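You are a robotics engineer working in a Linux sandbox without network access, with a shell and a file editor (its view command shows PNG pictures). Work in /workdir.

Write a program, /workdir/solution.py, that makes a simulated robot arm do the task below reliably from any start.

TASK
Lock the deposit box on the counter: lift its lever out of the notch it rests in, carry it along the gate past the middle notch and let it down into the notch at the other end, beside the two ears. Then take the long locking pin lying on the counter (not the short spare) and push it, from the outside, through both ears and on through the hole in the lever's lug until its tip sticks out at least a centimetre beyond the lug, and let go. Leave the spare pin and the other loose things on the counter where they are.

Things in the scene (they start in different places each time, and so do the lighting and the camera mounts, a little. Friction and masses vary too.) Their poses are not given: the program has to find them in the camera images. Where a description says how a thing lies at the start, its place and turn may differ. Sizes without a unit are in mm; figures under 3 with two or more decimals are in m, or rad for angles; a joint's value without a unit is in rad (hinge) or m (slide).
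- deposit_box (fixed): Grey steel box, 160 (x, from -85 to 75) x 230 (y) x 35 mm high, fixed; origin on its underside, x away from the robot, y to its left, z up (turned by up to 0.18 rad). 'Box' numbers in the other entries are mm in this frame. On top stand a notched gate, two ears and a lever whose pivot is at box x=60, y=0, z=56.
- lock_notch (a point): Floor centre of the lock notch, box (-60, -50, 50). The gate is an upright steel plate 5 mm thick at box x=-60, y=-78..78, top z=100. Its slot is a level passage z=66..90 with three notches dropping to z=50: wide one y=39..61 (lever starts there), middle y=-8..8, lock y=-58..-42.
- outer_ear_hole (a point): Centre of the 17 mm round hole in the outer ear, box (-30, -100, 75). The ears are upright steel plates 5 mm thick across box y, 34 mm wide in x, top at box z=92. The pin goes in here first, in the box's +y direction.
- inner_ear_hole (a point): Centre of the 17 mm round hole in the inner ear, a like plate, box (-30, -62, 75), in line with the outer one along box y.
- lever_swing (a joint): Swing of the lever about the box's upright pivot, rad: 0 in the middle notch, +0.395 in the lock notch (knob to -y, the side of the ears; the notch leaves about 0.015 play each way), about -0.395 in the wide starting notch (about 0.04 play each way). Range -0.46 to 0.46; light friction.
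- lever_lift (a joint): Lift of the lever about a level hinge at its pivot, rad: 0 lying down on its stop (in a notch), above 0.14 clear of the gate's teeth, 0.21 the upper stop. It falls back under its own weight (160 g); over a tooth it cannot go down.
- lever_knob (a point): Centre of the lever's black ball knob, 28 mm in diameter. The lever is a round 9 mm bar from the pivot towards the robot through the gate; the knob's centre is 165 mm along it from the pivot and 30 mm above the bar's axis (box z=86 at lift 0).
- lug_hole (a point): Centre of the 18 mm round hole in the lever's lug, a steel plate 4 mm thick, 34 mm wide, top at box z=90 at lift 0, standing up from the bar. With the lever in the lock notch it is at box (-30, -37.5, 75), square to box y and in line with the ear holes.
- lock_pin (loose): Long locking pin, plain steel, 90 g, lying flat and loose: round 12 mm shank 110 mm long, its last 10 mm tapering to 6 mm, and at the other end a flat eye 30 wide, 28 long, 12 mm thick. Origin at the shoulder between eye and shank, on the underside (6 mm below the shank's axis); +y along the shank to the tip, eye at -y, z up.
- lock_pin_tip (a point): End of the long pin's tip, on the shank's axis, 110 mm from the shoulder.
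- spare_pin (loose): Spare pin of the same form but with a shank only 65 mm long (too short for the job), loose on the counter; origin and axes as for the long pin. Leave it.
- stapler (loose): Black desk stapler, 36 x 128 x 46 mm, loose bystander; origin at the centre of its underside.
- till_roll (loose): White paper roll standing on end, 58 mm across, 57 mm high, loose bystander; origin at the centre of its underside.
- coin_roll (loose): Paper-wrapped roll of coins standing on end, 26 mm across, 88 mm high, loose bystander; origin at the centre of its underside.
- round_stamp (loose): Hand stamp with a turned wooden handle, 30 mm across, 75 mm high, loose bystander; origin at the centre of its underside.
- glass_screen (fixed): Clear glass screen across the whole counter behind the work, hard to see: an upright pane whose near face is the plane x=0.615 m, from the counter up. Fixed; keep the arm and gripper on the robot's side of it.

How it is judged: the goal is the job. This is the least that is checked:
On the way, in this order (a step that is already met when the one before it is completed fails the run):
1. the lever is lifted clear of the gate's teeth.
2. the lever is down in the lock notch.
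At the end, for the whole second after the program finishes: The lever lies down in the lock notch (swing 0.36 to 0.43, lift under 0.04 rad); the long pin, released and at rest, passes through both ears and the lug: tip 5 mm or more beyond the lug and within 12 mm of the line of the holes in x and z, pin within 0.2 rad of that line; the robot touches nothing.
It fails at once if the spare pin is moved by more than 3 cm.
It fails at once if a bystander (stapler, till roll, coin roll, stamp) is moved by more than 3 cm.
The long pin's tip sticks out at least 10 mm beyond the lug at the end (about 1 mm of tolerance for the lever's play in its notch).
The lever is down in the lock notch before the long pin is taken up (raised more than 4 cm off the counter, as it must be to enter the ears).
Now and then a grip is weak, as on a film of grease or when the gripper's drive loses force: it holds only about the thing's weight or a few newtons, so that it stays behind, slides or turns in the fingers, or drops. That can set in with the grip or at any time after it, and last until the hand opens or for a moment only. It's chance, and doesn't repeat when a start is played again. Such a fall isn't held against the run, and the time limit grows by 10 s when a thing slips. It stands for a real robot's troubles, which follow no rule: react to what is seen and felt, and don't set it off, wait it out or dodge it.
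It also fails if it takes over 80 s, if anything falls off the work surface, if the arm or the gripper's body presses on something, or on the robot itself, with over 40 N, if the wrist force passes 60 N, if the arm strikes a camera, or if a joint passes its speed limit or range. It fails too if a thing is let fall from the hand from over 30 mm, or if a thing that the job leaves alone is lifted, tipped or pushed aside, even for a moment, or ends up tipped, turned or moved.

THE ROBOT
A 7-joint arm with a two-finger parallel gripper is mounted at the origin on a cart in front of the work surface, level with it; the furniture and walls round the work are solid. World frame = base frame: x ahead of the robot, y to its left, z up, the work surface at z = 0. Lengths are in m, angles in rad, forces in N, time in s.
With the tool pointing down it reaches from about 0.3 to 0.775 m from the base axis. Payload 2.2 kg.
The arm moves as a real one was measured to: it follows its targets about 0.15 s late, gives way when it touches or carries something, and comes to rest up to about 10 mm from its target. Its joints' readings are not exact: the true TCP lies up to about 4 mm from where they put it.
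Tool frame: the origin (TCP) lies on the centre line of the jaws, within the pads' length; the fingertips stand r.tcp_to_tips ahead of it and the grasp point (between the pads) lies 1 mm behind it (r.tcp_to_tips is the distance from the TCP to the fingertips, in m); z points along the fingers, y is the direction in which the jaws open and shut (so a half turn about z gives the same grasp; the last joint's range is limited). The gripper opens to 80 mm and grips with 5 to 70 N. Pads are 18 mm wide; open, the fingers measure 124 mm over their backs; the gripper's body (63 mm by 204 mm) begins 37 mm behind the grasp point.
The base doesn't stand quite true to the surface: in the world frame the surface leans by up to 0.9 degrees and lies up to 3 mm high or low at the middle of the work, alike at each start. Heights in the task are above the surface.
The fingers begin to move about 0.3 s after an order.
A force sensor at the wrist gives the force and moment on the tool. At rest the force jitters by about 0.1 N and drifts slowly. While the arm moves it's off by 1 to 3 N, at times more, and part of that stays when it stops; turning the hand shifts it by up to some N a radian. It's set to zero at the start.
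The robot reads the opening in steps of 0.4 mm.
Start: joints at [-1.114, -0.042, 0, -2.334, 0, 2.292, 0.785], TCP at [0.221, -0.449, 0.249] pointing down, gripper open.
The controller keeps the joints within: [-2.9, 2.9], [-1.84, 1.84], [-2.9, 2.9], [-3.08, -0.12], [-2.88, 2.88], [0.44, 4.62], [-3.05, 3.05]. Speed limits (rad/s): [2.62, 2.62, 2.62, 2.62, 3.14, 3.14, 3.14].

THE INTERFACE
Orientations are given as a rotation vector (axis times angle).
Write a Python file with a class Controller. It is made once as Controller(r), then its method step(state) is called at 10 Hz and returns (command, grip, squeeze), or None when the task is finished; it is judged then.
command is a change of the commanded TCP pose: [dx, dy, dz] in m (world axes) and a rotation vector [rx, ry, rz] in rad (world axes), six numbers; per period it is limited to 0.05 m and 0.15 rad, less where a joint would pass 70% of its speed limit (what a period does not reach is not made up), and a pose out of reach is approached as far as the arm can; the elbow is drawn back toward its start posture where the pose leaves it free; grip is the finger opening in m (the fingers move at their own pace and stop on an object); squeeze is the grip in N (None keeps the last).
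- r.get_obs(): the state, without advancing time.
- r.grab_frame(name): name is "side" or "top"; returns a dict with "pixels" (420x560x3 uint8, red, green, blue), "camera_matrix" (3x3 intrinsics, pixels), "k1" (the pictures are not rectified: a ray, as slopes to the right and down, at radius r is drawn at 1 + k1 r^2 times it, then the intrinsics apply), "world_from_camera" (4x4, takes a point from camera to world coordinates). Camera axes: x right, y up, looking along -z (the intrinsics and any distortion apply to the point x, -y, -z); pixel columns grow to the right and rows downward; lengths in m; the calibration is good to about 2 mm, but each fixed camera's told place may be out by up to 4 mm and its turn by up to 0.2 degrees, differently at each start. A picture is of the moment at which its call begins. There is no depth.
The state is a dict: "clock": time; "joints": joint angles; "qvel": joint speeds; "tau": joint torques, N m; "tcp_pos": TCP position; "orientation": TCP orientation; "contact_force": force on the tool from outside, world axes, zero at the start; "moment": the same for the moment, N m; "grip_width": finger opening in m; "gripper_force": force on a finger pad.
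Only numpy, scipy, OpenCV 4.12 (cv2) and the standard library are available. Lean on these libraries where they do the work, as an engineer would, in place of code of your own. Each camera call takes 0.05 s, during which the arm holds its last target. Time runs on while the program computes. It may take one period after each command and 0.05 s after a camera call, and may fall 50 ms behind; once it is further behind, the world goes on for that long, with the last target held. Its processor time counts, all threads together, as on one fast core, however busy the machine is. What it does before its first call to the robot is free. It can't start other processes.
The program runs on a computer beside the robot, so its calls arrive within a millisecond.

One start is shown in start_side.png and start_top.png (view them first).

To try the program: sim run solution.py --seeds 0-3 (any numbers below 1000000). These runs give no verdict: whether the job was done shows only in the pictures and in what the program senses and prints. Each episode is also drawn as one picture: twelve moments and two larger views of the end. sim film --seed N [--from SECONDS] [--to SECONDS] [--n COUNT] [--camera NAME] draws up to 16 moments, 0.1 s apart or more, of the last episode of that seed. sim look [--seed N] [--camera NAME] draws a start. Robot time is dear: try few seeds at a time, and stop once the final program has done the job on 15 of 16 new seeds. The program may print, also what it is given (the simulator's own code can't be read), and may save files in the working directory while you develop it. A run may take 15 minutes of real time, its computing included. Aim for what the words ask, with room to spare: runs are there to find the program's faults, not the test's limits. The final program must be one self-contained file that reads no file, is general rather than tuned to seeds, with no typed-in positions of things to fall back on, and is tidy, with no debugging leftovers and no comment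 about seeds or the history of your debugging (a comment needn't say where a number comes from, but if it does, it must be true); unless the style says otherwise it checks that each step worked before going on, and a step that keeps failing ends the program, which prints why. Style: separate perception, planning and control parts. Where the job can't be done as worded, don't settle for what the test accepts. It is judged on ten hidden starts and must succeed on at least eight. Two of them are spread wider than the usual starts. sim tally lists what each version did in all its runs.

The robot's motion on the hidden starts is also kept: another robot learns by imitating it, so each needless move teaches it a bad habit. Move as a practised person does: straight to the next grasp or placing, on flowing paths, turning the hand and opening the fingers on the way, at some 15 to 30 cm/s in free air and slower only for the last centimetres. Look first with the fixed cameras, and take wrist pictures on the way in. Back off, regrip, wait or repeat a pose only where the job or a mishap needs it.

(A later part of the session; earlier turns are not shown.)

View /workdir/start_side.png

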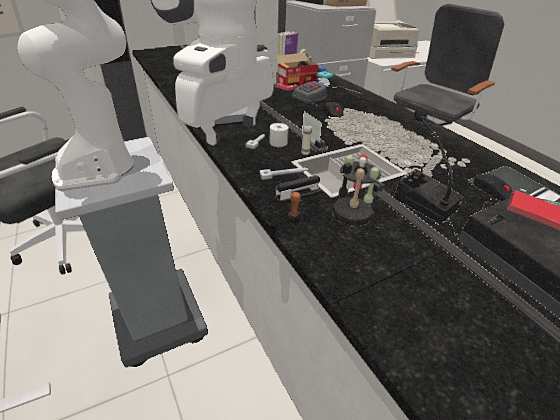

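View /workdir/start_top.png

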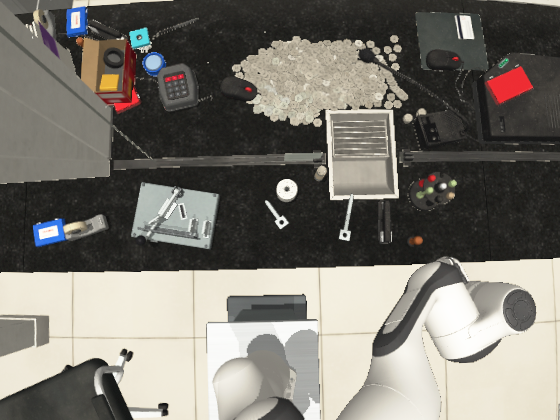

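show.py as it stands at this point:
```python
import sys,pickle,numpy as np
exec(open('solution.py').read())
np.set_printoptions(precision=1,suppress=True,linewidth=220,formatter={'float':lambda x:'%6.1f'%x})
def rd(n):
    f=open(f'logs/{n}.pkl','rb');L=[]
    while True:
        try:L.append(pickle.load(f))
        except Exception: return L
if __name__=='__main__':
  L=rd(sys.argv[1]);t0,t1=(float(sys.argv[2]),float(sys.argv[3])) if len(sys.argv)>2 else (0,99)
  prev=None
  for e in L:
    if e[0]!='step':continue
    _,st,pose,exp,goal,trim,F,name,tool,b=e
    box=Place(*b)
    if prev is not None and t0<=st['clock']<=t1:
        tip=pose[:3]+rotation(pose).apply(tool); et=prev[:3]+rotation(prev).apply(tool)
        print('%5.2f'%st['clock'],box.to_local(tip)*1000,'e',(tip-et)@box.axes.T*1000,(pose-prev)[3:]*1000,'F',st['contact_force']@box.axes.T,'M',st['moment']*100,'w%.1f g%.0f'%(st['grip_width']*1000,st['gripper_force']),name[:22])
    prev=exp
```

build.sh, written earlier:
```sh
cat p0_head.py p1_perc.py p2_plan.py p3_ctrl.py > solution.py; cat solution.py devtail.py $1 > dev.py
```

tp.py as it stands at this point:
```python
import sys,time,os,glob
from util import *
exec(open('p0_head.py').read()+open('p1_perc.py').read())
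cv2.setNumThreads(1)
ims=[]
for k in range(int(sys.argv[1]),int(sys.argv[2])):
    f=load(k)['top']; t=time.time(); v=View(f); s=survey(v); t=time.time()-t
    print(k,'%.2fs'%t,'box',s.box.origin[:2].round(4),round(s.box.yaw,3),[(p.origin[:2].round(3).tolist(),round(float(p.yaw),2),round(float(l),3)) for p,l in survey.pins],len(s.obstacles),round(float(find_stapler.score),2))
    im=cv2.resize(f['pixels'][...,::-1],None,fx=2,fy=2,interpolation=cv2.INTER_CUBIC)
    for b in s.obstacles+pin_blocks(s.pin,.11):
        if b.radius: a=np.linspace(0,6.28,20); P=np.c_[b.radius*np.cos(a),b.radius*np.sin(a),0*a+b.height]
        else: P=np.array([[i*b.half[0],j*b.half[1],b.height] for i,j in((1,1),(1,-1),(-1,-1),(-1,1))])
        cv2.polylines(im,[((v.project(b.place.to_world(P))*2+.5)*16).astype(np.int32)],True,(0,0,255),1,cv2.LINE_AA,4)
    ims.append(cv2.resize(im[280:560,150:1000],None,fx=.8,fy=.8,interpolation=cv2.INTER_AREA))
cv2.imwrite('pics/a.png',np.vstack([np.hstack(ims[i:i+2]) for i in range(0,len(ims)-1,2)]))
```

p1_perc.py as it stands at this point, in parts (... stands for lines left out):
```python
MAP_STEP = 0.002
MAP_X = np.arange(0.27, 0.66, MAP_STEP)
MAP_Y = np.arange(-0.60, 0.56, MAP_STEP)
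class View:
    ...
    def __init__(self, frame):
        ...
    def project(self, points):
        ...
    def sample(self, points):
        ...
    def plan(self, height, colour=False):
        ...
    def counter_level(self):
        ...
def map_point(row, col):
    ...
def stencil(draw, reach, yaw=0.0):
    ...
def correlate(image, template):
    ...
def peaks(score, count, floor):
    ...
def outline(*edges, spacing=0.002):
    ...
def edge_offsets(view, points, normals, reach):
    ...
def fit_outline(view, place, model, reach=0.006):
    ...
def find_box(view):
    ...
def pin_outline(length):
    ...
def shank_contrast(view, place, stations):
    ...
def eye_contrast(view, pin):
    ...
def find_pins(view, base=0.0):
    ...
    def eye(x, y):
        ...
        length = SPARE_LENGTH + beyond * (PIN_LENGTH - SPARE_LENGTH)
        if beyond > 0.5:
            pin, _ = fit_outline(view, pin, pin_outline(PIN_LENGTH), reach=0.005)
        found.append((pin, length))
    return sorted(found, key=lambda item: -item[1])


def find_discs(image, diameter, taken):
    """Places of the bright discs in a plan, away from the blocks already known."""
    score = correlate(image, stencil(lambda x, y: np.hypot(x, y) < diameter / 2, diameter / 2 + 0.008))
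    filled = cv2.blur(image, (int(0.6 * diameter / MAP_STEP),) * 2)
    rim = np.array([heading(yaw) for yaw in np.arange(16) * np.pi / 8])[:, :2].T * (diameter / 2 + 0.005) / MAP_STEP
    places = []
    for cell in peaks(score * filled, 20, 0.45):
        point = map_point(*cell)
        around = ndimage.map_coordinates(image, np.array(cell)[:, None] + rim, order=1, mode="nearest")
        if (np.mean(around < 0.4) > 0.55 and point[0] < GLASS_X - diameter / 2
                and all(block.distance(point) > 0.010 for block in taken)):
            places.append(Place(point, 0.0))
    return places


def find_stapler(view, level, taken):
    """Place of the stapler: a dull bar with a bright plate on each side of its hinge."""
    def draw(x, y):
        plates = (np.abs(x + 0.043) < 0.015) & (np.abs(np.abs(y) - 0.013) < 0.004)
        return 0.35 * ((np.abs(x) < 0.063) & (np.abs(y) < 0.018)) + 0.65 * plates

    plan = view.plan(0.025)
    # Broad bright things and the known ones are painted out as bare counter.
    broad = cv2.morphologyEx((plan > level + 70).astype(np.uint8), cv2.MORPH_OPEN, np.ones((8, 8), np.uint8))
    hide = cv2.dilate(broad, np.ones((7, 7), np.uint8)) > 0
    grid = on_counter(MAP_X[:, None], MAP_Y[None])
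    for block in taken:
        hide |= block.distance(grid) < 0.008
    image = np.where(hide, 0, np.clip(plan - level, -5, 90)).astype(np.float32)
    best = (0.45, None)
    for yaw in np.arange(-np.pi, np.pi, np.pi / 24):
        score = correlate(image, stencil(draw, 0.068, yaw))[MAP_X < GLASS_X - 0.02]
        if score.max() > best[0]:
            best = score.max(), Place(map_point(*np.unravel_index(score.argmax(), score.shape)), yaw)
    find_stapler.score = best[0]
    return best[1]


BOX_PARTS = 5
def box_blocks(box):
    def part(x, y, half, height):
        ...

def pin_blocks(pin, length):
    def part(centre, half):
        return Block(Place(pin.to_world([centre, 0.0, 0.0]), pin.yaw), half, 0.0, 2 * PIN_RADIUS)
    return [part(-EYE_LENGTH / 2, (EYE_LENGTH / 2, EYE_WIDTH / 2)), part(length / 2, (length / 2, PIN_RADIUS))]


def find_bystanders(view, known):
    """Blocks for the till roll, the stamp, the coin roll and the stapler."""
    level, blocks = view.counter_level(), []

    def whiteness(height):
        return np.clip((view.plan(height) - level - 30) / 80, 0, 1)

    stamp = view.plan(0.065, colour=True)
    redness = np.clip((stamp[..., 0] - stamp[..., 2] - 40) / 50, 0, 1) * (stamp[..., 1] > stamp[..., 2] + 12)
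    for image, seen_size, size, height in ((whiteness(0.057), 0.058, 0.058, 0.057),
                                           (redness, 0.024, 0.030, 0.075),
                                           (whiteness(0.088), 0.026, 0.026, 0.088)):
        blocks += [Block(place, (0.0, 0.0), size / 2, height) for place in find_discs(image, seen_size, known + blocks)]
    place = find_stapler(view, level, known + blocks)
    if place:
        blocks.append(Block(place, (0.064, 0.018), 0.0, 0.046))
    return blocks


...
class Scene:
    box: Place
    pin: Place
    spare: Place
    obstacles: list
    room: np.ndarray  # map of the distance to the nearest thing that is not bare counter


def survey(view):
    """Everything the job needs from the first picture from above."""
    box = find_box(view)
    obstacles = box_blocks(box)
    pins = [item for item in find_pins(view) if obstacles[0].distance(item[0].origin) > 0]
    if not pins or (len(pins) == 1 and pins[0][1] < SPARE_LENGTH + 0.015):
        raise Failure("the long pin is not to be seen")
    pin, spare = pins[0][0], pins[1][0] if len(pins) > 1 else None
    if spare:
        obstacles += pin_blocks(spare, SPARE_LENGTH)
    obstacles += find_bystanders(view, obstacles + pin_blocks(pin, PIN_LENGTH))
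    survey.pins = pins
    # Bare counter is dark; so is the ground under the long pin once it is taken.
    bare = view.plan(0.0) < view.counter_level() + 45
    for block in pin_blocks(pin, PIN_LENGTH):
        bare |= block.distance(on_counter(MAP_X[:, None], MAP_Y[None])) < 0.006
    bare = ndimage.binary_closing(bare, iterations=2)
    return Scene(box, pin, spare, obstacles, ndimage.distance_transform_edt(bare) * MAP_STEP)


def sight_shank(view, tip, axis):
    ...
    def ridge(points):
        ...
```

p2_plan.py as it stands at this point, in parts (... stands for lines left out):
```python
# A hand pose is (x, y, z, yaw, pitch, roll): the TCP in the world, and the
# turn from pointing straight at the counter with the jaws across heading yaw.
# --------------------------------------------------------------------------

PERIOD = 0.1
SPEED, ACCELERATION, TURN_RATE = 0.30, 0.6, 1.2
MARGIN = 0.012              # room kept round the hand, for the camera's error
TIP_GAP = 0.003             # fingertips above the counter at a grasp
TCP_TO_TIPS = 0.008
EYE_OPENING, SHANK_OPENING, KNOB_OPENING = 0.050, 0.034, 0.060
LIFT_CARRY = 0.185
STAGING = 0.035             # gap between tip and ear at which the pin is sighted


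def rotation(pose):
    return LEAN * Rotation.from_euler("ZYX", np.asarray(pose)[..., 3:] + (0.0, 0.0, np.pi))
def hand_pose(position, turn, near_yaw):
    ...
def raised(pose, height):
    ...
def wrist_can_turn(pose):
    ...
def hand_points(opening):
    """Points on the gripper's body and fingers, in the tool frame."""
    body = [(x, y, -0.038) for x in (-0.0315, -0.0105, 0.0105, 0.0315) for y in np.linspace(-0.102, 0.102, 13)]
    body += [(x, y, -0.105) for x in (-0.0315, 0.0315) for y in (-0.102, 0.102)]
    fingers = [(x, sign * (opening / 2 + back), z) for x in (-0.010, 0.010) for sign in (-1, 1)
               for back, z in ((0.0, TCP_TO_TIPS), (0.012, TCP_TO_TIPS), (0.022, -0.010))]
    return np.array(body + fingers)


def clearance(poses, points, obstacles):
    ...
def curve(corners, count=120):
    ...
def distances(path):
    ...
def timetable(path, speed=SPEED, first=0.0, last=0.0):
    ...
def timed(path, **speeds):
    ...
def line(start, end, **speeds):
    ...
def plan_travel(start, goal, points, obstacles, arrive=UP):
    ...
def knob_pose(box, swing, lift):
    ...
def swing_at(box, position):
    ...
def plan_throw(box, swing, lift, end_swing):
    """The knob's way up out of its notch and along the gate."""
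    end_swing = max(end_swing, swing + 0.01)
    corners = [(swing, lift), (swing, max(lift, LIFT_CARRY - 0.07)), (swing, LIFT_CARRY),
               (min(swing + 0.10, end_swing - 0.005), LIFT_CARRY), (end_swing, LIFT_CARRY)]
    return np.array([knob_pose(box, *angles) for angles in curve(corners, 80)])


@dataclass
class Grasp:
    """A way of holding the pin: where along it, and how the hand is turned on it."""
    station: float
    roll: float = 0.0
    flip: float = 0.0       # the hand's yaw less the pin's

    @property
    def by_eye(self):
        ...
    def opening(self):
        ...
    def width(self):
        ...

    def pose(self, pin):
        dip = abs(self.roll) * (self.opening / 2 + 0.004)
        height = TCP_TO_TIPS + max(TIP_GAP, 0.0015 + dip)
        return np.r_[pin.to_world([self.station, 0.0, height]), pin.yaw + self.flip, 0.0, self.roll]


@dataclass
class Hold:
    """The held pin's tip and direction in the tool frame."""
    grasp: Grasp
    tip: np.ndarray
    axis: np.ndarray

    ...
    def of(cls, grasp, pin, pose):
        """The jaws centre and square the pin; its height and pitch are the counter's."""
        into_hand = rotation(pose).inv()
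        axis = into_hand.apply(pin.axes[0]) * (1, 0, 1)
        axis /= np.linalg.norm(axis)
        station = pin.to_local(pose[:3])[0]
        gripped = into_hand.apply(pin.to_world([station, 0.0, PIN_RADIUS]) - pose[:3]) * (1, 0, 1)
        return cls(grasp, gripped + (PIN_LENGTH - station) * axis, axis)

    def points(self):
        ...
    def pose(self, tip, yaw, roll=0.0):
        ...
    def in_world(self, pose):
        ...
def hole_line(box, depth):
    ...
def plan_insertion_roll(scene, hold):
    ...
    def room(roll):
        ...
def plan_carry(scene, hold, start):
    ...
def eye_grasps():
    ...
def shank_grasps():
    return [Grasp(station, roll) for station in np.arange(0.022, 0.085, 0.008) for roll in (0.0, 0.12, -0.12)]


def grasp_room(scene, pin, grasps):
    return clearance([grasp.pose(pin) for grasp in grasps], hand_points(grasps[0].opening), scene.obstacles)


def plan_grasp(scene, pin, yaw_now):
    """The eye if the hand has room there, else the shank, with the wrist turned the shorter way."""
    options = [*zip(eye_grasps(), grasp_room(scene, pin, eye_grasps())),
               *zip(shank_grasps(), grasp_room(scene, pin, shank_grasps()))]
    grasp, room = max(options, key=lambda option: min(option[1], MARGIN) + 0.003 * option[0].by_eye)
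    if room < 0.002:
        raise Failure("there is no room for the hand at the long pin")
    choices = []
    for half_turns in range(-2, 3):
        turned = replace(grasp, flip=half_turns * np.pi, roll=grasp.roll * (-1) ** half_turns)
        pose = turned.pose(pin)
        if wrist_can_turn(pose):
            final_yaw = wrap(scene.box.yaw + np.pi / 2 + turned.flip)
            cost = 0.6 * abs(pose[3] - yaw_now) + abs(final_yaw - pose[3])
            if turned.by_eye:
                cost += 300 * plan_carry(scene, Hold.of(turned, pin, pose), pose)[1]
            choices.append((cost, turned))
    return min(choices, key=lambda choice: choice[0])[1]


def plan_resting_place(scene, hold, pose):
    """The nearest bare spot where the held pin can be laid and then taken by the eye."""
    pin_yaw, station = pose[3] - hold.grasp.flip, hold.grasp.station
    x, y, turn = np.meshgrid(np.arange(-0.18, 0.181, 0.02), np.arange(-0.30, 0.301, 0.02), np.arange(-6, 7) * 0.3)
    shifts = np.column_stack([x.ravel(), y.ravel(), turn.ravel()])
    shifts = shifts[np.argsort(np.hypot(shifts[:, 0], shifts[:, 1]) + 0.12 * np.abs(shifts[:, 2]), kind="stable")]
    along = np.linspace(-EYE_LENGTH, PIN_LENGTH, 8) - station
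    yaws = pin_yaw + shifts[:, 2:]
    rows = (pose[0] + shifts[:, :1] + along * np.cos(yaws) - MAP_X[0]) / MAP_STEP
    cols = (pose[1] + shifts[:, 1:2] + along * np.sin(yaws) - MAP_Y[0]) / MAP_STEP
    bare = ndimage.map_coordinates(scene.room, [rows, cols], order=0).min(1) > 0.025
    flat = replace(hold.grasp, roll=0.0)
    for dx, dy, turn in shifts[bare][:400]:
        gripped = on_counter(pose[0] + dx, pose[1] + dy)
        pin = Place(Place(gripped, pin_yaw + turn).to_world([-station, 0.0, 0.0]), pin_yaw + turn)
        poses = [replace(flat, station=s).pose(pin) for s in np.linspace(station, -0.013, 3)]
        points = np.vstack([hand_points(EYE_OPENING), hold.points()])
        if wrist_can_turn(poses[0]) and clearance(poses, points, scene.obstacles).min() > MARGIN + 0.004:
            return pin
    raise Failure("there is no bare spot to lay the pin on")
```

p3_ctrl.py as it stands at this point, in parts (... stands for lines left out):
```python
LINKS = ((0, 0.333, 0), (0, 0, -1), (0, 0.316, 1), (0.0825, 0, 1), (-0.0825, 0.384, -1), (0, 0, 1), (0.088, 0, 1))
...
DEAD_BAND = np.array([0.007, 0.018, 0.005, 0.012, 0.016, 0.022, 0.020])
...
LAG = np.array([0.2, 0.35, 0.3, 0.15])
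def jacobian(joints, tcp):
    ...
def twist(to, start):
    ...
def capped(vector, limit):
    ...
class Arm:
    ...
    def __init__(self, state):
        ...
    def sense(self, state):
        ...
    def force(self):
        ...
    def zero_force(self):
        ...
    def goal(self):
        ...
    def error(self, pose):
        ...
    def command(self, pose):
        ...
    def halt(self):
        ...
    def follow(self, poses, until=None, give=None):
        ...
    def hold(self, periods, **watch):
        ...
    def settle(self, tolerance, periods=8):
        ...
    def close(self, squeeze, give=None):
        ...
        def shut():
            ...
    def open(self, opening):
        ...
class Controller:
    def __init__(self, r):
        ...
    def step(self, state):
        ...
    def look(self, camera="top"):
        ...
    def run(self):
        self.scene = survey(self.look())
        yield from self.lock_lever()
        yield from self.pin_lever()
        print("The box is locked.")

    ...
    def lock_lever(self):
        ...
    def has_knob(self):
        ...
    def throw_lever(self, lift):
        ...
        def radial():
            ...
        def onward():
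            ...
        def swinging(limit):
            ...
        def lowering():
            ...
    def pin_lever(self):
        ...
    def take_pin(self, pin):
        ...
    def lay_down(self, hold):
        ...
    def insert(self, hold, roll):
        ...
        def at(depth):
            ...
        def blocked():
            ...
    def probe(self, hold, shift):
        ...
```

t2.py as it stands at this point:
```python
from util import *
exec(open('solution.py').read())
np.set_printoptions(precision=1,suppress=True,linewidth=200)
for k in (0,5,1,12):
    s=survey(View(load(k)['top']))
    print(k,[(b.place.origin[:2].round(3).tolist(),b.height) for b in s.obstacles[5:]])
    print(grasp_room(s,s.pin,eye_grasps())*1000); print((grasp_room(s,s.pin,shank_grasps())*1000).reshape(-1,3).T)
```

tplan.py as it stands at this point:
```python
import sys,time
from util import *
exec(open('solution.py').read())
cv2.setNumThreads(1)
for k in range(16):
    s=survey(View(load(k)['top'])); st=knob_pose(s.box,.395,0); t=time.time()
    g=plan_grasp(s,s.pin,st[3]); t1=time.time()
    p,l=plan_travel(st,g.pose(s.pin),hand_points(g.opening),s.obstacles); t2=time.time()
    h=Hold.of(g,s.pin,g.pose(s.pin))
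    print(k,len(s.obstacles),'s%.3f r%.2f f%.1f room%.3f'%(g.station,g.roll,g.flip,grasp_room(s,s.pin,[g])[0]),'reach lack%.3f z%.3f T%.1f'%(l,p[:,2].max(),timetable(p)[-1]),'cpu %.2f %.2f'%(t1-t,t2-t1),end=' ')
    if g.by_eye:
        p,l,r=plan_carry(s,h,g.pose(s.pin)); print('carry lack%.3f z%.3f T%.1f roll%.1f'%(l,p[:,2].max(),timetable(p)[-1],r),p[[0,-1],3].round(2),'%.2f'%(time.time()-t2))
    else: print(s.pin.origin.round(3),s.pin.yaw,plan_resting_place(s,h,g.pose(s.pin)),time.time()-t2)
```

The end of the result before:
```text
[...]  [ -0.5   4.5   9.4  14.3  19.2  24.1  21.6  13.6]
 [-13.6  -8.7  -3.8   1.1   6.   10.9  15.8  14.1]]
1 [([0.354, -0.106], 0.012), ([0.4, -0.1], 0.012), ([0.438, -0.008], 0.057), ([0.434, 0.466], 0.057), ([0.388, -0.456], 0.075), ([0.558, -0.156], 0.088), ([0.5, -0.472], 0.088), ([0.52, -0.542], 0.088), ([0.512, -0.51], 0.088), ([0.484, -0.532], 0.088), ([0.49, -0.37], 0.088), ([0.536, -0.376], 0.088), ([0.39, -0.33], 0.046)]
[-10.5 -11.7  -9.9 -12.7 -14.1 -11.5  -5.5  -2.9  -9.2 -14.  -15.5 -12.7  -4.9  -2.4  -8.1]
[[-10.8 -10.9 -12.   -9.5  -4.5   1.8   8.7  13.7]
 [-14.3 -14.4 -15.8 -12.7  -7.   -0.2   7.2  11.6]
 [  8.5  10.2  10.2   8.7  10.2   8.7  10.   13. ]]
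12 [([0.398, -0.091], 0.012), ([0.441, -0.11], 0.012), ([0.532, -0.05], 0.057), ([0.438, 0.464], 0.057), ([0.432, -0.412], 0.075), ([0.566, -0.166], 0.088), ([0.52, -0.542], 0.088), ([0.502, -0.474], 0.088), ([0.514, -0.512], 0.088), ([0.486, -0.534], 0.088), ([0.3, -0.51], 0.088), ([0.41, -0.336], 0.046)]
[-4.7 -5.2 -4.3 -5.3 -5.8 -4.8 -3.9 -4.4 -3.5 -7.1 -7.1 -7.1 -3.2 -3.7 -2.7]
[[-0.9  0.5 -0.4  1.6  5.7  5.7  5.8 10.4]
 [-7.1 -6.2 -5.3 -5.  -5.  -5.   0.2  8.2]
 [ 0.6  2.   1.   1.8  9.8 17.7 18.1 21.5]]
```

```bash
cd /workdir; python3 - <<'E'
s=open('p1_perc.py').read()
s=s.replace('''def find_bystanders(view, known):''','''def stands_tall(side, place, height):
    """Whether the side camera shows something light all the way up at this place."""
    column = np.array([[(x, 0.0, z) for x in (-0.009, 0.0, 0.009)] for z in np.linspace(0.2, 0.9, 12) * height])
    return np.mean(side.sample(place.origin + column).max(1) > 65) > 0.7


def find_bystanders(view, side, known):''')
s=s.replace('''for place in find_discs(image, seen_size, known + blocks)]''','''for place in find_discs(image, seen_size, known + blocks)
                   if image is redness or stands_tall(side, place, height)]''')
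s=s.replace("def survey(view):","def survey(view, side):").replace("find_bystanders(view, obstacles","find_bystanders(view, side, obstacles").replace("from the first picture from above","from the first pictures from above and from the side")
open('p1_perc.py','w').write(s)
s=open('p2_plan.py').read()
s=s.replace('''    flip: float = 0.0       # the hand's yaw less the pin's
''','''    skew: float = 0.0       # how far the closing jaws will turn the pin
    flip: float = 0.0       # the hand's yaw less the held pin's: a number of half turns
''').replace("pin.yaw + self.flip, 0.0, self.roll]\n","""pin.yaw + self.skew + self.flip, 0.0, self.roll]

    def squared(self, pin):
        \"\"\"The pin as it lies once the jaws have shut on it.\"\"\"
        gripped = Place(pin.to_world([self.station, 0.0, 0.0]), pin.yaw + self.skew)
        return Place(gripped.to_world([-self.station, 0.0, 0.0]), gripped.yaw)
""").replace('''        into_hand = rotation(pose).inv()
''','''        pin, into_hand = grasp.squared(pin), rotation(pose).inv()
''').replace('''    return [Grasp(station, roll) for station in np.arange(0.022, 0.085, 0.008) for roll in (0.0, 0.12, -0.12)]
''','''    return [Grasp(station, roll, skew) for skew in (0.0, 0.15, -0.15, 0.3, -0.3)
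            for station in np.arange(0.022, 0.085, 0.007) for roll in (0.0, 0.12, -0.12)]
''').replace('''    return clearance([grasp.pose(pin) for grasp in grasps], hand_points(grasps[0].opening), scene.obstacles)
''','''    """The room each grasp leaves for the hand and, if the jaws turn it, for the pin."""
    room = clearance([grasp.pose(pin) for grasp in grasps], hand_points(grasps[0].opening), scene.obstacles)
    axis = [(s, 0.0, PIN_RADIUS) for s in np.linspace(-EYE_LENGTH, PIN_LENGTH, 12)]
    swept = np.array([grasp.squared(pin).to_world(axis) for grasp in grasps])
    gaps = np.min([block.distance(swept).min(1) for block in scene.obstacles], axis=0) - PIN_RADIUS
    return np.where([grasp.skew != 0 for grasp in grasps], np.minimum(room, gaps), room)
''').replace("flat = replace(hold.grasp, roll=0.0)","flat = replace(hold.grasp, roll=0.0, skew=0.0)")
open('p2_plan.py','w').write(s)
E
sed -i 's/survey(self.look())/survey(self.look(), self.look("side"))/' p3_ctrl.py
sed -i "s/survey(View(load(k)\['top'\]))/survey(View(load(k)['top']),View(load(k)['side']))/" tplan.py t2.py; sed -i "s/s=survey(v)/s=survey(v,View(load(k)['side']))/" tp.py
sed -i "s/r%.2f f%.1f room%.3f'%(g.station,g.roll,/r%.2f k%.2f f%.1f room%.3f'%(g.station,g.roll,g.skew,/" tplan.py
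sh build.sh; OMP_NUM_THREADS=1 python3 tplan.py; python3 tp.py 0 16 >/dev/null
```

View /workdir/pics/a.png

```text
Traceback (most recent call last):
  File "/workdir/tplan.py", line 7, in <module>
    g=plan_grasp(s,s.pin,st[3]); t1=time.time()
  File "<string>", line 669, in plan_grasp
Failure: there is no room for the hand at the long pin
```

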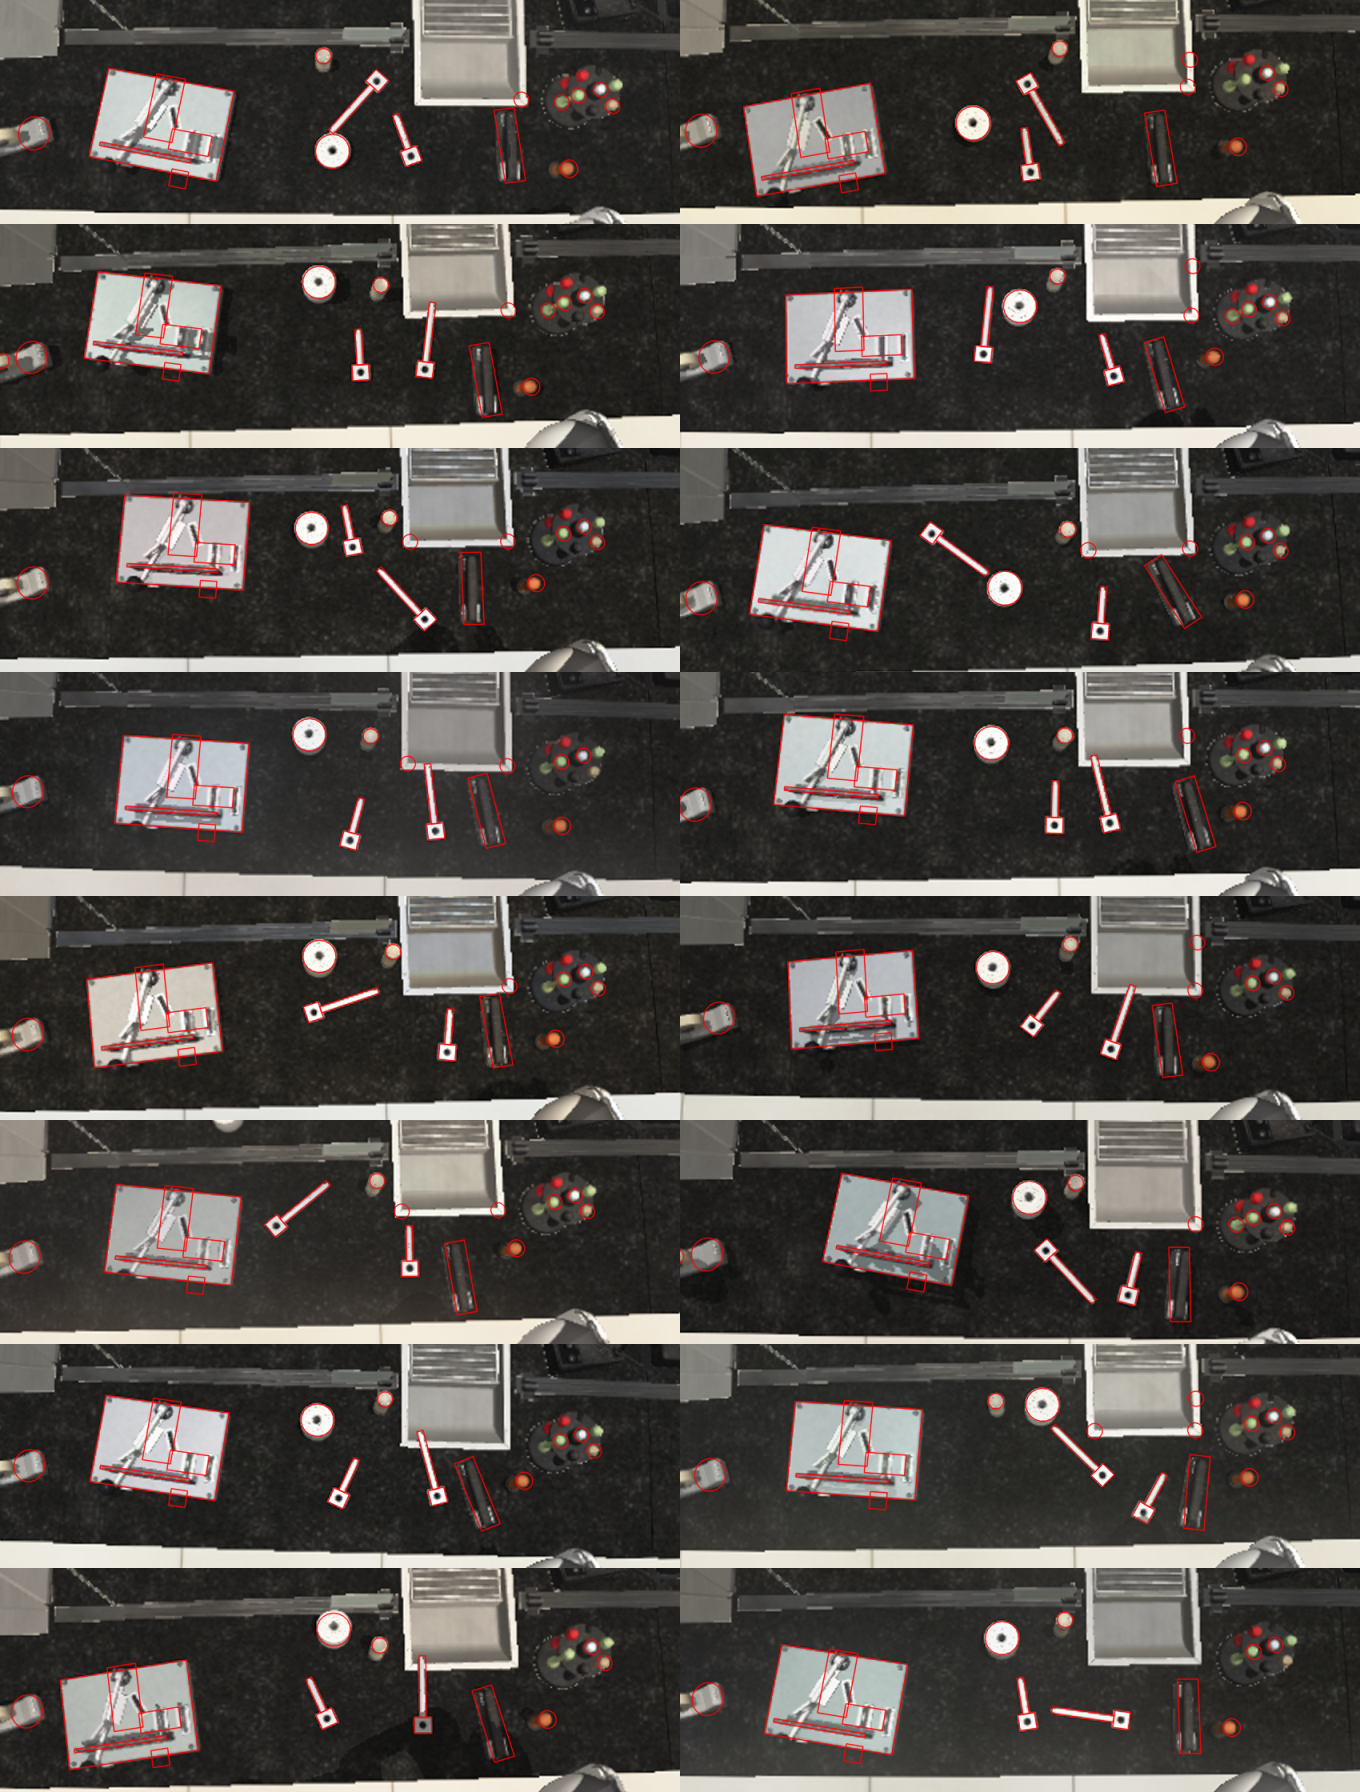

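```bash
cd /workdir; python3 - <<'E'
s=open('p1_perc.py').read()
a=s.index('def stands_tall'); b=s.index('@dataclass\nclass Scene')
s=s[:a]+'''def find_bystanders(view, known):
    """Blocks for the till roll, the stamp, the coin roll, things like them, and the stapler."""
    level, blocks = view.counter_level(), []

    def light(height, size):
        image = np.clip((view.plan(height) - level - 30) / 80, 0, 1)
        return image * ~broader_than(image > 0.1, size + 0.016)

    colour = view.plan(0.065, colour=True)
    wooden = np.clip((colour[..., 0] - colour[..., 2] - 40) / 50, 0, 1) * (colour[..., 1] > colour[..., 2] + 12)
    for image, top_size, size, height in ((light(0.057, 0.058), 0.058, 0.058, 0.057),
                                          (wooden, 0.024, 0.030, 0.075),
                                          (light(0.088, 0.026), 0.026, 0.026, 0.088)):
        blocks += [Block(place, (0.0, 0.0), size / 2, height) for place in find_discs(image, top_size, known + blocks)]
    place = find_stapler(view, level, known + blocks)
    if place:
        blocks.append(Block(place, (0.064, 0.018), 0.0, 0.046))
    return blocks


'''+s[b:]
s=s.replace('''def find_discs''','''def broader_than(mask, size):
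    """The parts of a map mask into which a square of this size fits."""
    square = np.ones((int(size / MAP_STEP) | 1,) * 2, np.uint8)
    return cv2.morphologyEx(mask.astype(np.uint8), cv2.MORPH_OPEN, square) > 0


def find_discs''').replace('''    broad = cv2.morphologyEx((plan > level + 70).astype(np.uint8), cv2.MORPH_OPEN, np.ones((8, 8), np.uint8))
    hide = cv2.dilate(broad, np.ones((7, 7), np.uint8)) > 0
''','''    hide = ndimage.maximum_filter(broader_than(plan > level + 70, 0.016), 7)
''')
s=s.replace("def survey(view, side):","def survey(view):").replace("find_bystanders(view, side, obstacles","find_bystanders(view, obstacles").replace("from the first pictures from above and from the side","from the first picture from above")
open('p1_perc.py','w').write(s)
s=open('p2_plan.py').read()
s=s.replace('''    body = [(x, y, -0.038) for x in (-0.0315, -0.0105, 0.0105, 0.0315) for y in np.linspace(-0.102, 0.102, 13)]
    body += [(x, y, -0.105) for x in (-0.0315, 0.0315) for y in (-0.102, 0.102)]
''','''    # The body is at its full thickness only in the middle.
    body = [(x * np.interp(abs(y), (0.02, 0.08), (0.0315, 0.025)), y, -0.038)
            for x in (-1, -0.33, 0.33, 1) for y in np.linspace(-0.102, 0.102, 13)]
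    body += [(x, y, -0.105) for x in (-0.0315, 0.0315) for y in (-0.102, 0.102)]
''').replace("    if room < 0.002:","    if room < 0:")
open('p2_plan.py','w').write(s)
E
sed -i 's/survey(self.look(), self.look("side"))/survey(self.look())/' p3_ctrl.py
sed -i "s/,View(load(k)\['side'\])//" tplan.py t2.py tp.py
sh build.sh; OMP_NUM_THREADS=1 python3 tplan.py
```

```text
0 20 s0.071 r0.12 k0.00 f-3.1 room0.004 reach lack0.000 z0.146 T2.3 cpu 0.02 0.03 [ 0.532 -0.129  0.004] 2.41105647358682 Place(origin=array([ 0.33442335, -0.21298075,  0.0019108 ]), yaw=np.float64(1.51105647358682)) 0.39569091796875
1 18 s0.078 r-0.00 k0.00 f3.1 room0.014 reach lack0.000 z0.144 T2.3 cpu 0.02 0.02 [ 0.499 -0.11   0.004] -2.647345484510908 Place(origin=array([ 0.33786466, -0.17639355,  0.00221104]), yaw=np.float64(-1.147345484510908)) 0.5463192462921143
2 19 s-0.013 r-0.07 k0.00 f0.0 room0.019 reach lack0.000 z0.144 T2.6 cpu 0.07 0.03 carry lack0.000 z0.144 T2.5 roll0.0 [-0.16  1.42] 0.02
3 18 s-0.013 r0.00 k0.00 f0.0 room0.028 reach lack0.000 z0.175 T2.0 cpu 0.09 0.03 carry lack0.000 z0.084 T2.3 roll0.0 [-0.11  1.6 ] 0.02
4 19 s-0.013 r-0.07 k0.00 f0.0 room0.016 reach lack0.000 z0.143 T2.4 cpu 0.05 0.03 carry lack0.000 z0.085 T1.7 roll0.0 [0.72 1.49] 0.02
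5 19 s0.036 r-0.12 k0.00 f3.1 room0.012 reach lack0.000 z0.147 T2.1 cpu 0.02 0.03 [0.534 0.053 0.006] -2.232254879675513 Place(origin=array([0.37377039, 0.06004932, 0.00425366]), yaw=np.float64(-1.632254879675513)) 0.4938178062438965
6 19 s-0.013 r-0.07 k0.00 f0.0 room0.017 reach lack0.000 z0.143 T2.5 cpu 0.04 0.03 carry lack0.000 z0.084 T2.1 roll0.0 [0.13 1.53] 0.02
7 18 s-0.013 r0.00 k0.00 f0.0 room0.022 reach lack0.000 z0.143 T2.5 cpu 0.04 0.03 carry lack0.000 z0.143 T2.3 roll0.0 [0.21 1.47] 0.02
8 19 s0.071 r-0.00 k-0.30 f3.1 room0.013 reach lack0.000 z0.145 T2.4 cpu 0.02 0.02 [ 0.472 -0.056  0.004] -1.27074264971092 Place(origin=array([ 0.41265421, -0.05289768,  0.00369819]), yaw=np.float64(-1.57074264971092)) 0.05490231513977051
9 21 s-0.013 r-0.07 k0.00 f0.0 room0.018 reach lack0.000 z0.144 T2.6 cpu 0.07 0.03 carry lack0.000 z0.114 T2.7 roll0.0 [-0.34  1.67] 0.02
10 18 s-0.013 r0.00 k0.00 f0.0 room0.026 reach lack0.000 z0.176 T2.2 cpu 0.05 0.03 carry lack0.000 z0.084 T2.8 roll0.0 [-0.91  1.44] 0.02
11 20 s-0.009 r-0.00 k0.00 f3.1 room0.012 reach lack0.000 z0.145 T2.1 cpu 0.03 0.03 carry lack0.000 z0.083 T2.8 roll0.0 [ 0.75 -1.74] 0.02
12 18 s0.057 r-0.12 k0.00 f0.0 room0.013 reach lack0.000 z0.145 T2.5 cpu 0.02 0.04 [ 0.419 -0.268  0.002] 0.274903328450354 Place(origin=array([ 0.37895076, -0.18784342,  0.00243329]), yaw=np.float64(0.274903328450354)) 0.023411035537719727
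13 19 s-0.013 r0.00 k0.00 f0.0 room0.045 reach lack0.000 z0.143 T2.4 cpu 0.07 0.03 carry lack0.000 z0.084 T1.8 roll0.0 [0.77 1.48] 0.03
14 20 s-0.013 r-0.07 k0.00 f0.0 room0.020 reach lack0.000 z0.144 T2.6 cpu 0.06 0.03 carry lack0.000 z0.144 T2.6 roll0.0 [-0.03  1.7 ] 0.02
15 20 s-0.013 r0.00 k0.00 f0.0 room0.058 reach lack0.000 z0.143 T2.8 cpu 0.04 0.03 carry lack0.000 z0.084 T1.6 roll0.0 [1.42 1.41] 0.01
```

```bash
cd /workdir; python3 - <<'E'
s=open('p2_plan.py').read()
s=s.replace('''        dip = abs(self.roll) * (self.opening / 2 + 0.004)
        height = TCP_TO_TIPS + max(TIP_GAP, 0.0015 + dip)
''','''        dip = abs(self.roll) * (self.opening / 2 + 0.002)
        height = TCP_TO_TIPS + max(0.003 if self.by_eye else 0.002, 0.001 + dip)
''').replace("TIP_GAP = 0.003             # fingertips above the counter at a grasp\n","").replace("0.050, 0.034, 0.060","0.048, 0.032, 0.060")
open('p2_plan.py','w').write(s)
E
sh build.sh; sim run dev.py --seeds 13; python3 show.py 0
```

```text
seed 13: ran (8.85 s, 0.9 s of it while the program computed)
  peaks (forces smoothed over 0.04 s; joint_speed as a share of its limit): {'wrist_N': 6.93, 'joint_speed': 0.36}
  printed:
    log 0
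    wall None 0.46718886364269596
    Stopped: lever no wall.
seed 13 drawn, picture: /workdir/pics/film_19_13.png
1 run
 1.05 [-202.4 -674.5  249.0] e [  -0.2   -1.5    0.1] [  -1.2    0.0   -0.0] F [  -0.5   -0.2    0.1] M [  -3.0    3.4   -1.3] w80.5 g0 follow
 1.15 [-199.8 -671.7  248.5] e [   1.6   -3.5   -0.1] [   0.8    1.5   -0.3] F [   0.1   -1.2    0.2] M [ -11.6    6.8   -0.3] w80.5 g0 follow
 1.25 [-194.3 -661.8  247.4] e [   5.7   -3.7   -0.4] [   3.2    5.6   -1.3] F [   0.1   -1.0   -0.9] M [ -10.4   -1.6   -0.1] w80.5 g0 follow
 1.35 [-189.4 -645.8  245.8] e [   8.3   -3.2   -0.9] [   3.0   12.5   -2.5] F [  -1.0   -0.1   -0.4] M [ -10.7   -1.8   -0.1] w74.5 g0 follow
 1.45 [-185.0 -623.9  243.9] e [   9.5   -1.8   -1.2] [   2.5   20.6   -2.2] F [   0.0   -0.6   -1.1] M [ -10.5    0.4   -0.1] w64.6 g0 follow
 1.55 [-180.4 -596.8  242.1] e [  10.4    0.1   -1.3] [   2.8   25.9   -2.2] F [  -0.6   -0.7   -0.7] M [  -7.0   -1.4    0.0] w60.5 g0 follow
 1.65 [-175.7 -566.9  240.2] e [  10.9    2.2   -1.1] [   3.6   28.2   -3.2] F [  -0.3   -0.4   -0.4] M [  -3.5   -4.0   -1.1] w60.1 g0 follow
 1.75 [-171.9 -536.5  238.3] e [  10.4    3.8   -0.9] [   4.0   28.1   -5.0] F [   1.0    0.3    1.9] M [  -1.2   -4.4   -0.3] w60.1 g0 follow
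 1.85 [-168.8 -507.0  236.3] e [   9.1    4.5   -0.8] [   4.0   27.0   -6.8] F [  -1.5   -0.3    0.7] M [  -1.2   -2.6   -0.1] w60.1 g0 follow
 1.95 [-165.9 -478.0  234.1] e [   7.8    4.7   -0.9] [   3.6   25.8   -8.1] F [  -0.7   -2.3   -0.3] M [  -1.1   -2.2   -0.8] w60.1 g0 follow
 2.05 [-162.5 -449.2  231.8] e [   6.8    4.6   -1.0] [   3.3   24.1   -9.2] F [   1.2   -0.7   -0.3] M [  -0.7   -2.2    0.4] w60.1 g0 follow
 2.15 [-158.8 -420.5  229.6] e [   6.2    4.5   -1.2] [   3.2   21.3  -10.0] F [   0.8   -0.7    0.1] M [  -0.5   -2.2   -0.5] w60.1 g0 follow
 2.25 [-155.3 -391.5  226.9] e [   5.4    4.7   -1.7] [   3.1   18.9  -10.1] F [   2.1   -2.3    0.0] M [  -0.0   -3.2    0.1] w60.1 g0 follow
 2.35 [-152.6 -362.0  223.5] e [   3.7    5.3   -3.1] [   2.8   18.7   -9.9] F [  -0.3   -0.1   -1.6] M [   1.1   -2.7    0.1] w60.1 g0 follow
 2.45 [-150.3 -332.5  220.0] e [   1.7    5.9   -4.5] [   2.6   19.3   -9.8] F [  -0.7   -0.2    0.3] M [   1.4   -0.6   -0.4] w60.1 g0 follow
 2.55 [-147.4 -303.7  217.6] e [   0.2    5.9   -4.7] [   2.2   18.3   -9.5] F [  -1.6    0.4    0.1] M [   1.7   -0.1    0.1] w60.1 g0 follow
 2.65 [-144.2 -275.2  216.3] e [  -0.8    5.6   -4.0] [   1.8   16.6   -9.2] F [   0.5   -1.2    0.1] M [  -1.2  -12.0    1.1] w60.1 g0 follow
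 2.75 [-142.4 -247.2  214.5] e [  -3.3    4.8   -3.6] [   1.1   16.2  -11.0] F [  -0.0    0.4    0.1] M [   3.3    4.0    0.0] w60.1 g0 follow
 2.85 [-137.8 -220.0  216.4] e [  -3.1    3.1    0.4] [   1.5    3.4   -9.6] F [   0.0   -0.8   -0.1] M [   0.3    2.8   -0.0] w60.1 g0 follow
 2.95 [-131.2 -192.1  219.2] e [  -0.9    2.1    5.3] [   3.1  -13.7   -5.3] F [   0.3    0.4    1.1] M [   3.1    0.8    0.9] w60.1 g0 follow
 3.05 [-126.5 -163.4  218.8] e [  -0.5    1.9    7.0] [   4.7  -21.8   -4.2] F [  -0.6    0.3   -0.5] M [   5.2    3.7    0.4] w60.1 g0 follow
 3.15 [-122.9 -134.4  216.4] e [  -1.2    2.1    6.8] [   4.7  -23.7   -2.6] F [  -3.4    0.8    2.1] M [   2.6    6.1    1.6] w60.1 g0 follow
 3.25 [-119.6 -104.4  213.7] e [  -2.2    3.3    6.3] [   1.5  -19.3    5.5] F [   1.2   -0.4    2.2] M [   6.9    6.0    0.2] w60.1 g0 follow
 3.35 [-116.3  -75.9  211.0] e [  -3.3    3.0    6.3] [   6.0  -18.0    5.2] F [  -0.9    0.4   -0.6] M [   3.4    8.0    1.4] w60.1 g0 follow
 3.45 [-112.6  -48.3  208.1] e [  -3.9    1.9    6.7] [  10.6  -21.4    0.6] F [   0.5    0.1    0.3] M [   2.5    6.2    1.0] w60.1 g0 follow
 3.55 [-109.0  -20.4  204.4] e [  -4.5    1.4    7.3] [  13.2  -24.7   -1.6] F [   0.3    0.5    0.3] M [   4.9    5.9    1.8] w60.1 g0 follow
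 3.65 [-105.6    6.8  199.6] e [  -5.1    1.8    7.8] [  15.4  -26.9   -2.6] F [   0.7   -0.2   -0.7] M [   9.5    5.9    1.6] w60.1 g0 follow
 3.75 [-102.2   30.7  193.0] e [  -5.2    2.2    7.9] [  15.7  -25.4   -1.7] F [  -1.9    3.0    1.4] M [  14.2    6.2    2.6] w60.1 g0 follow
 3.85 [ -99.1   48.9  184.3] e [  -4.7    2.7    6.7] [  13.9  -17.9    0.3] F [  -1.1    1.4   -1.0] M [  16.1    5.2    2.8] w60.1 g0 follow
 3.95 [ -95.6   58.6  173.5] e [  -2.9    1.3    4.4] [   6.5   -5.2    2.2] F [  -1.4    0.8    1.5] M [  17.9    0.6    1.4] w60.1 g0 follow
 4.05 [ -93.3   58.4  159.3] e [  -1.2   -4.0    0.5] [  -1.9    9.8   -3.3] F [   0.4   -1.3    0.1] M [   6.1   -4.9    0.5] w60.1 g0 follow
 4.15 [ -94.1   55.1  141.7] e [  -2.2   -8.8   -3.6] [  -5.3   21.0  -14.4] F [   1.7   -0.2   -0.8] M [  -3.7   -1.3   -0.1] w60.1 g0 follow
 4.25 [ -96.4   54.0  122.3] e [  -4.4   -9.9   -6.4] [  -4.5   24.3  -20.1] F [  -0.8   -0.2   -0.7] M [  -2.6   -0.9    0.8] w60.1 g0 follow
 4.35 [ -98.9   55.2  103.3] e [  -6.8   -8.5   -8.4] [  -3.0   25.4  -19.9] F [  -0.4   -0.2   -1.3] M [   0.2    0.7    0.4] w60.1 g0 follow
 4.45 [ -99.4   57.8   89.1] e [  -7.2   -5.8   -8.9] [  -2.1   24.1  -12.2] F [  -0.6   -2.2   -0.7] M [  -3.6    8.5    2.0] w60.1 g0 close/hold/follow
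 4.55 [ -94.5   63.0   84.3] e [  -2.2   -0.5   -5.4] [  -2.6   15.8    2.5] F [  -0.3   -1.8   -1.0] M [  -2.1    8.4    1.8] w60.1 g0 close/hold/follow
 4.65 [ -84.9   69.4   89.3] e [   7.4    5.9    3.4] [  -3.1    0.0   21.5] F [   0.8   -0.2   -0.4] M [   3.0   -2.2    1.1] w60.1 g0 close/hold/follow
 4.75 [ -78.0   73.4   95.4] e [  14.3    9.9   10.4] [  -2.5  -14.4   32.9] F [   1.1    0.3    0.9] M [   7.5  -13.1    0.3] w60.1 g0 close/hold/follow
 4.85 [ -81.2   71.4   93.6] e [  11.1    8.0    8.6] [   1.4  -16.4   25.0] F [   0.1    0.1    0.4] M [   3.2   -1.2    0.4] w53.7 g0 close/hold/follow
 4.95 [ -89.7   66.1   86.7] e [   2.6    2.6    1.7] [   6.2  -10.0    5.7] F [  -0.7   -0.9   -0.9] M [  -1.6   11.9    0.7] w44.2 g0 close/hold/follow
 5.05 [ -95.0   61.8   82.0] e [  -2.7   -1.7   -3.0] [   8.4   -6.6   -8.2] F [  -0.1   -1.2   -0.1] M [   3.1    5.9    0.3] w34.4 g0 close/hold/follow
 5.15 [ -96.2   60.3   80.4] e [  -3.9   -3.2   -4.6] [   4.7   -5.8  -13.1] F [  -0.5   -0.0    1.7] M [  14.7   24.6    9.1] w26.8 g25 close/hold/follow
 5.25 [ -95.8   60.7   81.5] e [  -3.5   -2.8   -3.5] [   1.6   -6.1  -11.8] F [  -0.6    0.7   -1.7] M [  12.2   14.0   10.3] w26.8 g25 throw_lever/follow
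 5.35 [ -94.7   61.9   83.8] e [  -2.6   -1.5   -1.8] [  -2.5   -6.0   -7.5] F [  -2.1   -0.6   -0.7] M [   1.0   61.1   -6.5] w26.8 g25 throw_lever/follow
 5.45 [ -93.8   62.7   86.7] e [  -2.1   -0.6   -1.4] [  -8.1   -4.7   -4.1] F [  -3.6    1.0   -1.4] M [  -0.2   81.7   -5.9] w26.8 g25 throw_lever/follow
 5.55 [ -92.5   62.8   91.6] e [  -2.0    0.1   -2.1] [  -9.3   -1.9   -3.7] F [  -4.0   -0.1   -1.1] M [  -1.3  102.3  -12.1] w26.8 g25 throw_lever/follow
 5.65 [ -89.8   62.8  100.4] e [  -1.1    1.0   -1.0] [ -12.1   -0.3   -3.0] F [  -4.2    0.7   -1.7] M [   4.4   86.7  -16.1] w26.8 g25 throw_lever/follow
 5.75 [ -87.4   60.6  109.2] e [  -0.1    0.9    0.7] [ -13.1   -1.0   -4.8] F [  -2.3    0.3   -1.6] M [  31.7   73.5   -3.6] w26.8 g25 throw_lever/follow
 5.85 [ -86.6   57.1  114.1] e [   0.8    1.4    1.3] [ -16.1   -0.8   -1.9] F [  -4.0    3.1    1.4] M [  48.8  107.1   -6.1] w26.8 g25 throw_lever/follow
 5.95 [ -89.0   49.8  114.7] e [   0.3    1.0    0.3] [ -18.9    3.8   -5.0] F [  -6.0    3.2    3.2] M [  86.5  132.1   13.0] w26.8 g25 throw_lever/follow
 6.05 [ -92.3   39.7  114.0] e [  -0.3    0.8   -0.8] [ -19.4    9.8  -10.6] F [  -5.1    2.7    2.5] M [  96.6  118.3   19.7] w26.8 g25 throw_lever/follow
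 6.15 [ -95.2   28.2  113.4] e [  -0.4    0.6   -1.5] [ -21.0   12.8  -11.9] F [  -3.5    3.1    0.5] M [  93.4  109.2   24.6] w26.8 g25 throw_lever/follow
 6.25 [ -97.1   15.5  113.1] e [  -0.3   -0.0   -1.8] [ -21.4   13.6  -10.9] F [  -3.8    2.4    1.0] M [  90.1  104.8   33.2] w26.8 g25 throw_lever/follow
 6.35 [ -97.9    2.5  113.1] e [  -0.0   -0.9   -1.7] [ -19.8   13.3   -9.2] F [  -4.2    2.2   -0.1] M [  83.2   98.2   39.4] w26.8 g25 throw_lever/follow
 6.45 [ -97.5  -10.4  113.2] e [   0.2   -1.7   -1.6] [ -17.8   12.6   -7.5] F [  -3.2    1.6   -0.1] M [  75.3   90.3   43.8] w26.8 g25 throw_lever/follow
 6.55 [ -96.1  -23.2  113.4] e [   0.5   -2.3   -1.5] [ -16.2   11.8   -5.9] F [  -1.6    2.0   -0.6] M [  66.4   82.7   47.4] w26.8 g25 throw_lever/follow
 6.65 [ -93.7  -35.5  113.5] e [   0.9   -3.1   -1.4] [ -12.4   10.7   -4.4] F [  -2.7    1.3   -1.8] M [  58.1   72.3   50.9] w26.8 g25 throw_lever/follow
 6.75 [ -90.9  -45.8  113.7] e [   1.4   -3.6   -1.2] [  -8.4    8.7   -3.0] F [  -1.2    0.2   -1.4] M [  43.6   57.6   47.3] w26.8 g25 throw_lever/follow
 6.85 [ -88.7  -52.4  113.9] e [   1.5   -2.8   -0.9] [  -4.9    6.1   -2.0] F [  -0.5   -0.9   -1.5] M [   8.4   32.8   21.1] w26.8 g25 throw_lever/follow
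 6.95 [ -87.5  -55.6  114.1] e [   1.1   -1.1   -0.8] [  -5.0    3.4   -1.4] F [  -0.1   -1.3   -2.3] M [ -26.8   14.4  -11.5] w26.8 g25 throw_lever/follow
 7.05 [ -86.5  -58.0  114.2] e [   0.8   -0.1   -0.6] [  -7.9    1.3   -1.3] F [   1.6   -3.5   -1.7] M [ -37.0    9.3  -21.4] w26.8 g25 throw_lever/follow
 7.15 [ -85.1  -61.1  114.4] e [   0.9   -0.3   -0.4] [  -8.3   -0.0   -1.3] F [   0.9   -1.0   -1.9] M [ -30.9    8.9  -17.0] w26.8 g25 throw_lever/follow
 7.25 [ -83.6  -64.4  114.6] e [   1.1   -0.7   -0.3] [  -7.0   -0.8   -1.2] F [   0.1   -1.2   -1.5] M [ -26.2    6.8  -12.2] w26.8 g25 throw_lever/follow
 7.35 [ -82.3  -67.4  114.6] e [   1.2   -0.9   -0.3] [  -5.2   -0.9   -0.9] F [   1.5   -2.4   -2.0] M [ -27.3   -0.3  -14.4] w26.8 g25 throw_lever/follow
 7.45 [ -80.9  -70.3  114.6] e [   1.2   -0.9   -0.3] [  -4.1   -0.9   -0.7] F [   2.1   -1.6   -2.1] M [ -26.9  -18.4  -19.7] w26.8 g25 throw_lever/follow
 7.55 [ -80.6  -70.9  114.6] e [   0.1    1.2   -0.3] [  -4.8   -1.1    0.8] F [   0.6   -0.1   -1.3] M [  -1.7   13.4  -41.8] w26.8 g25
```

View /workdir/pics/film_19_13.png

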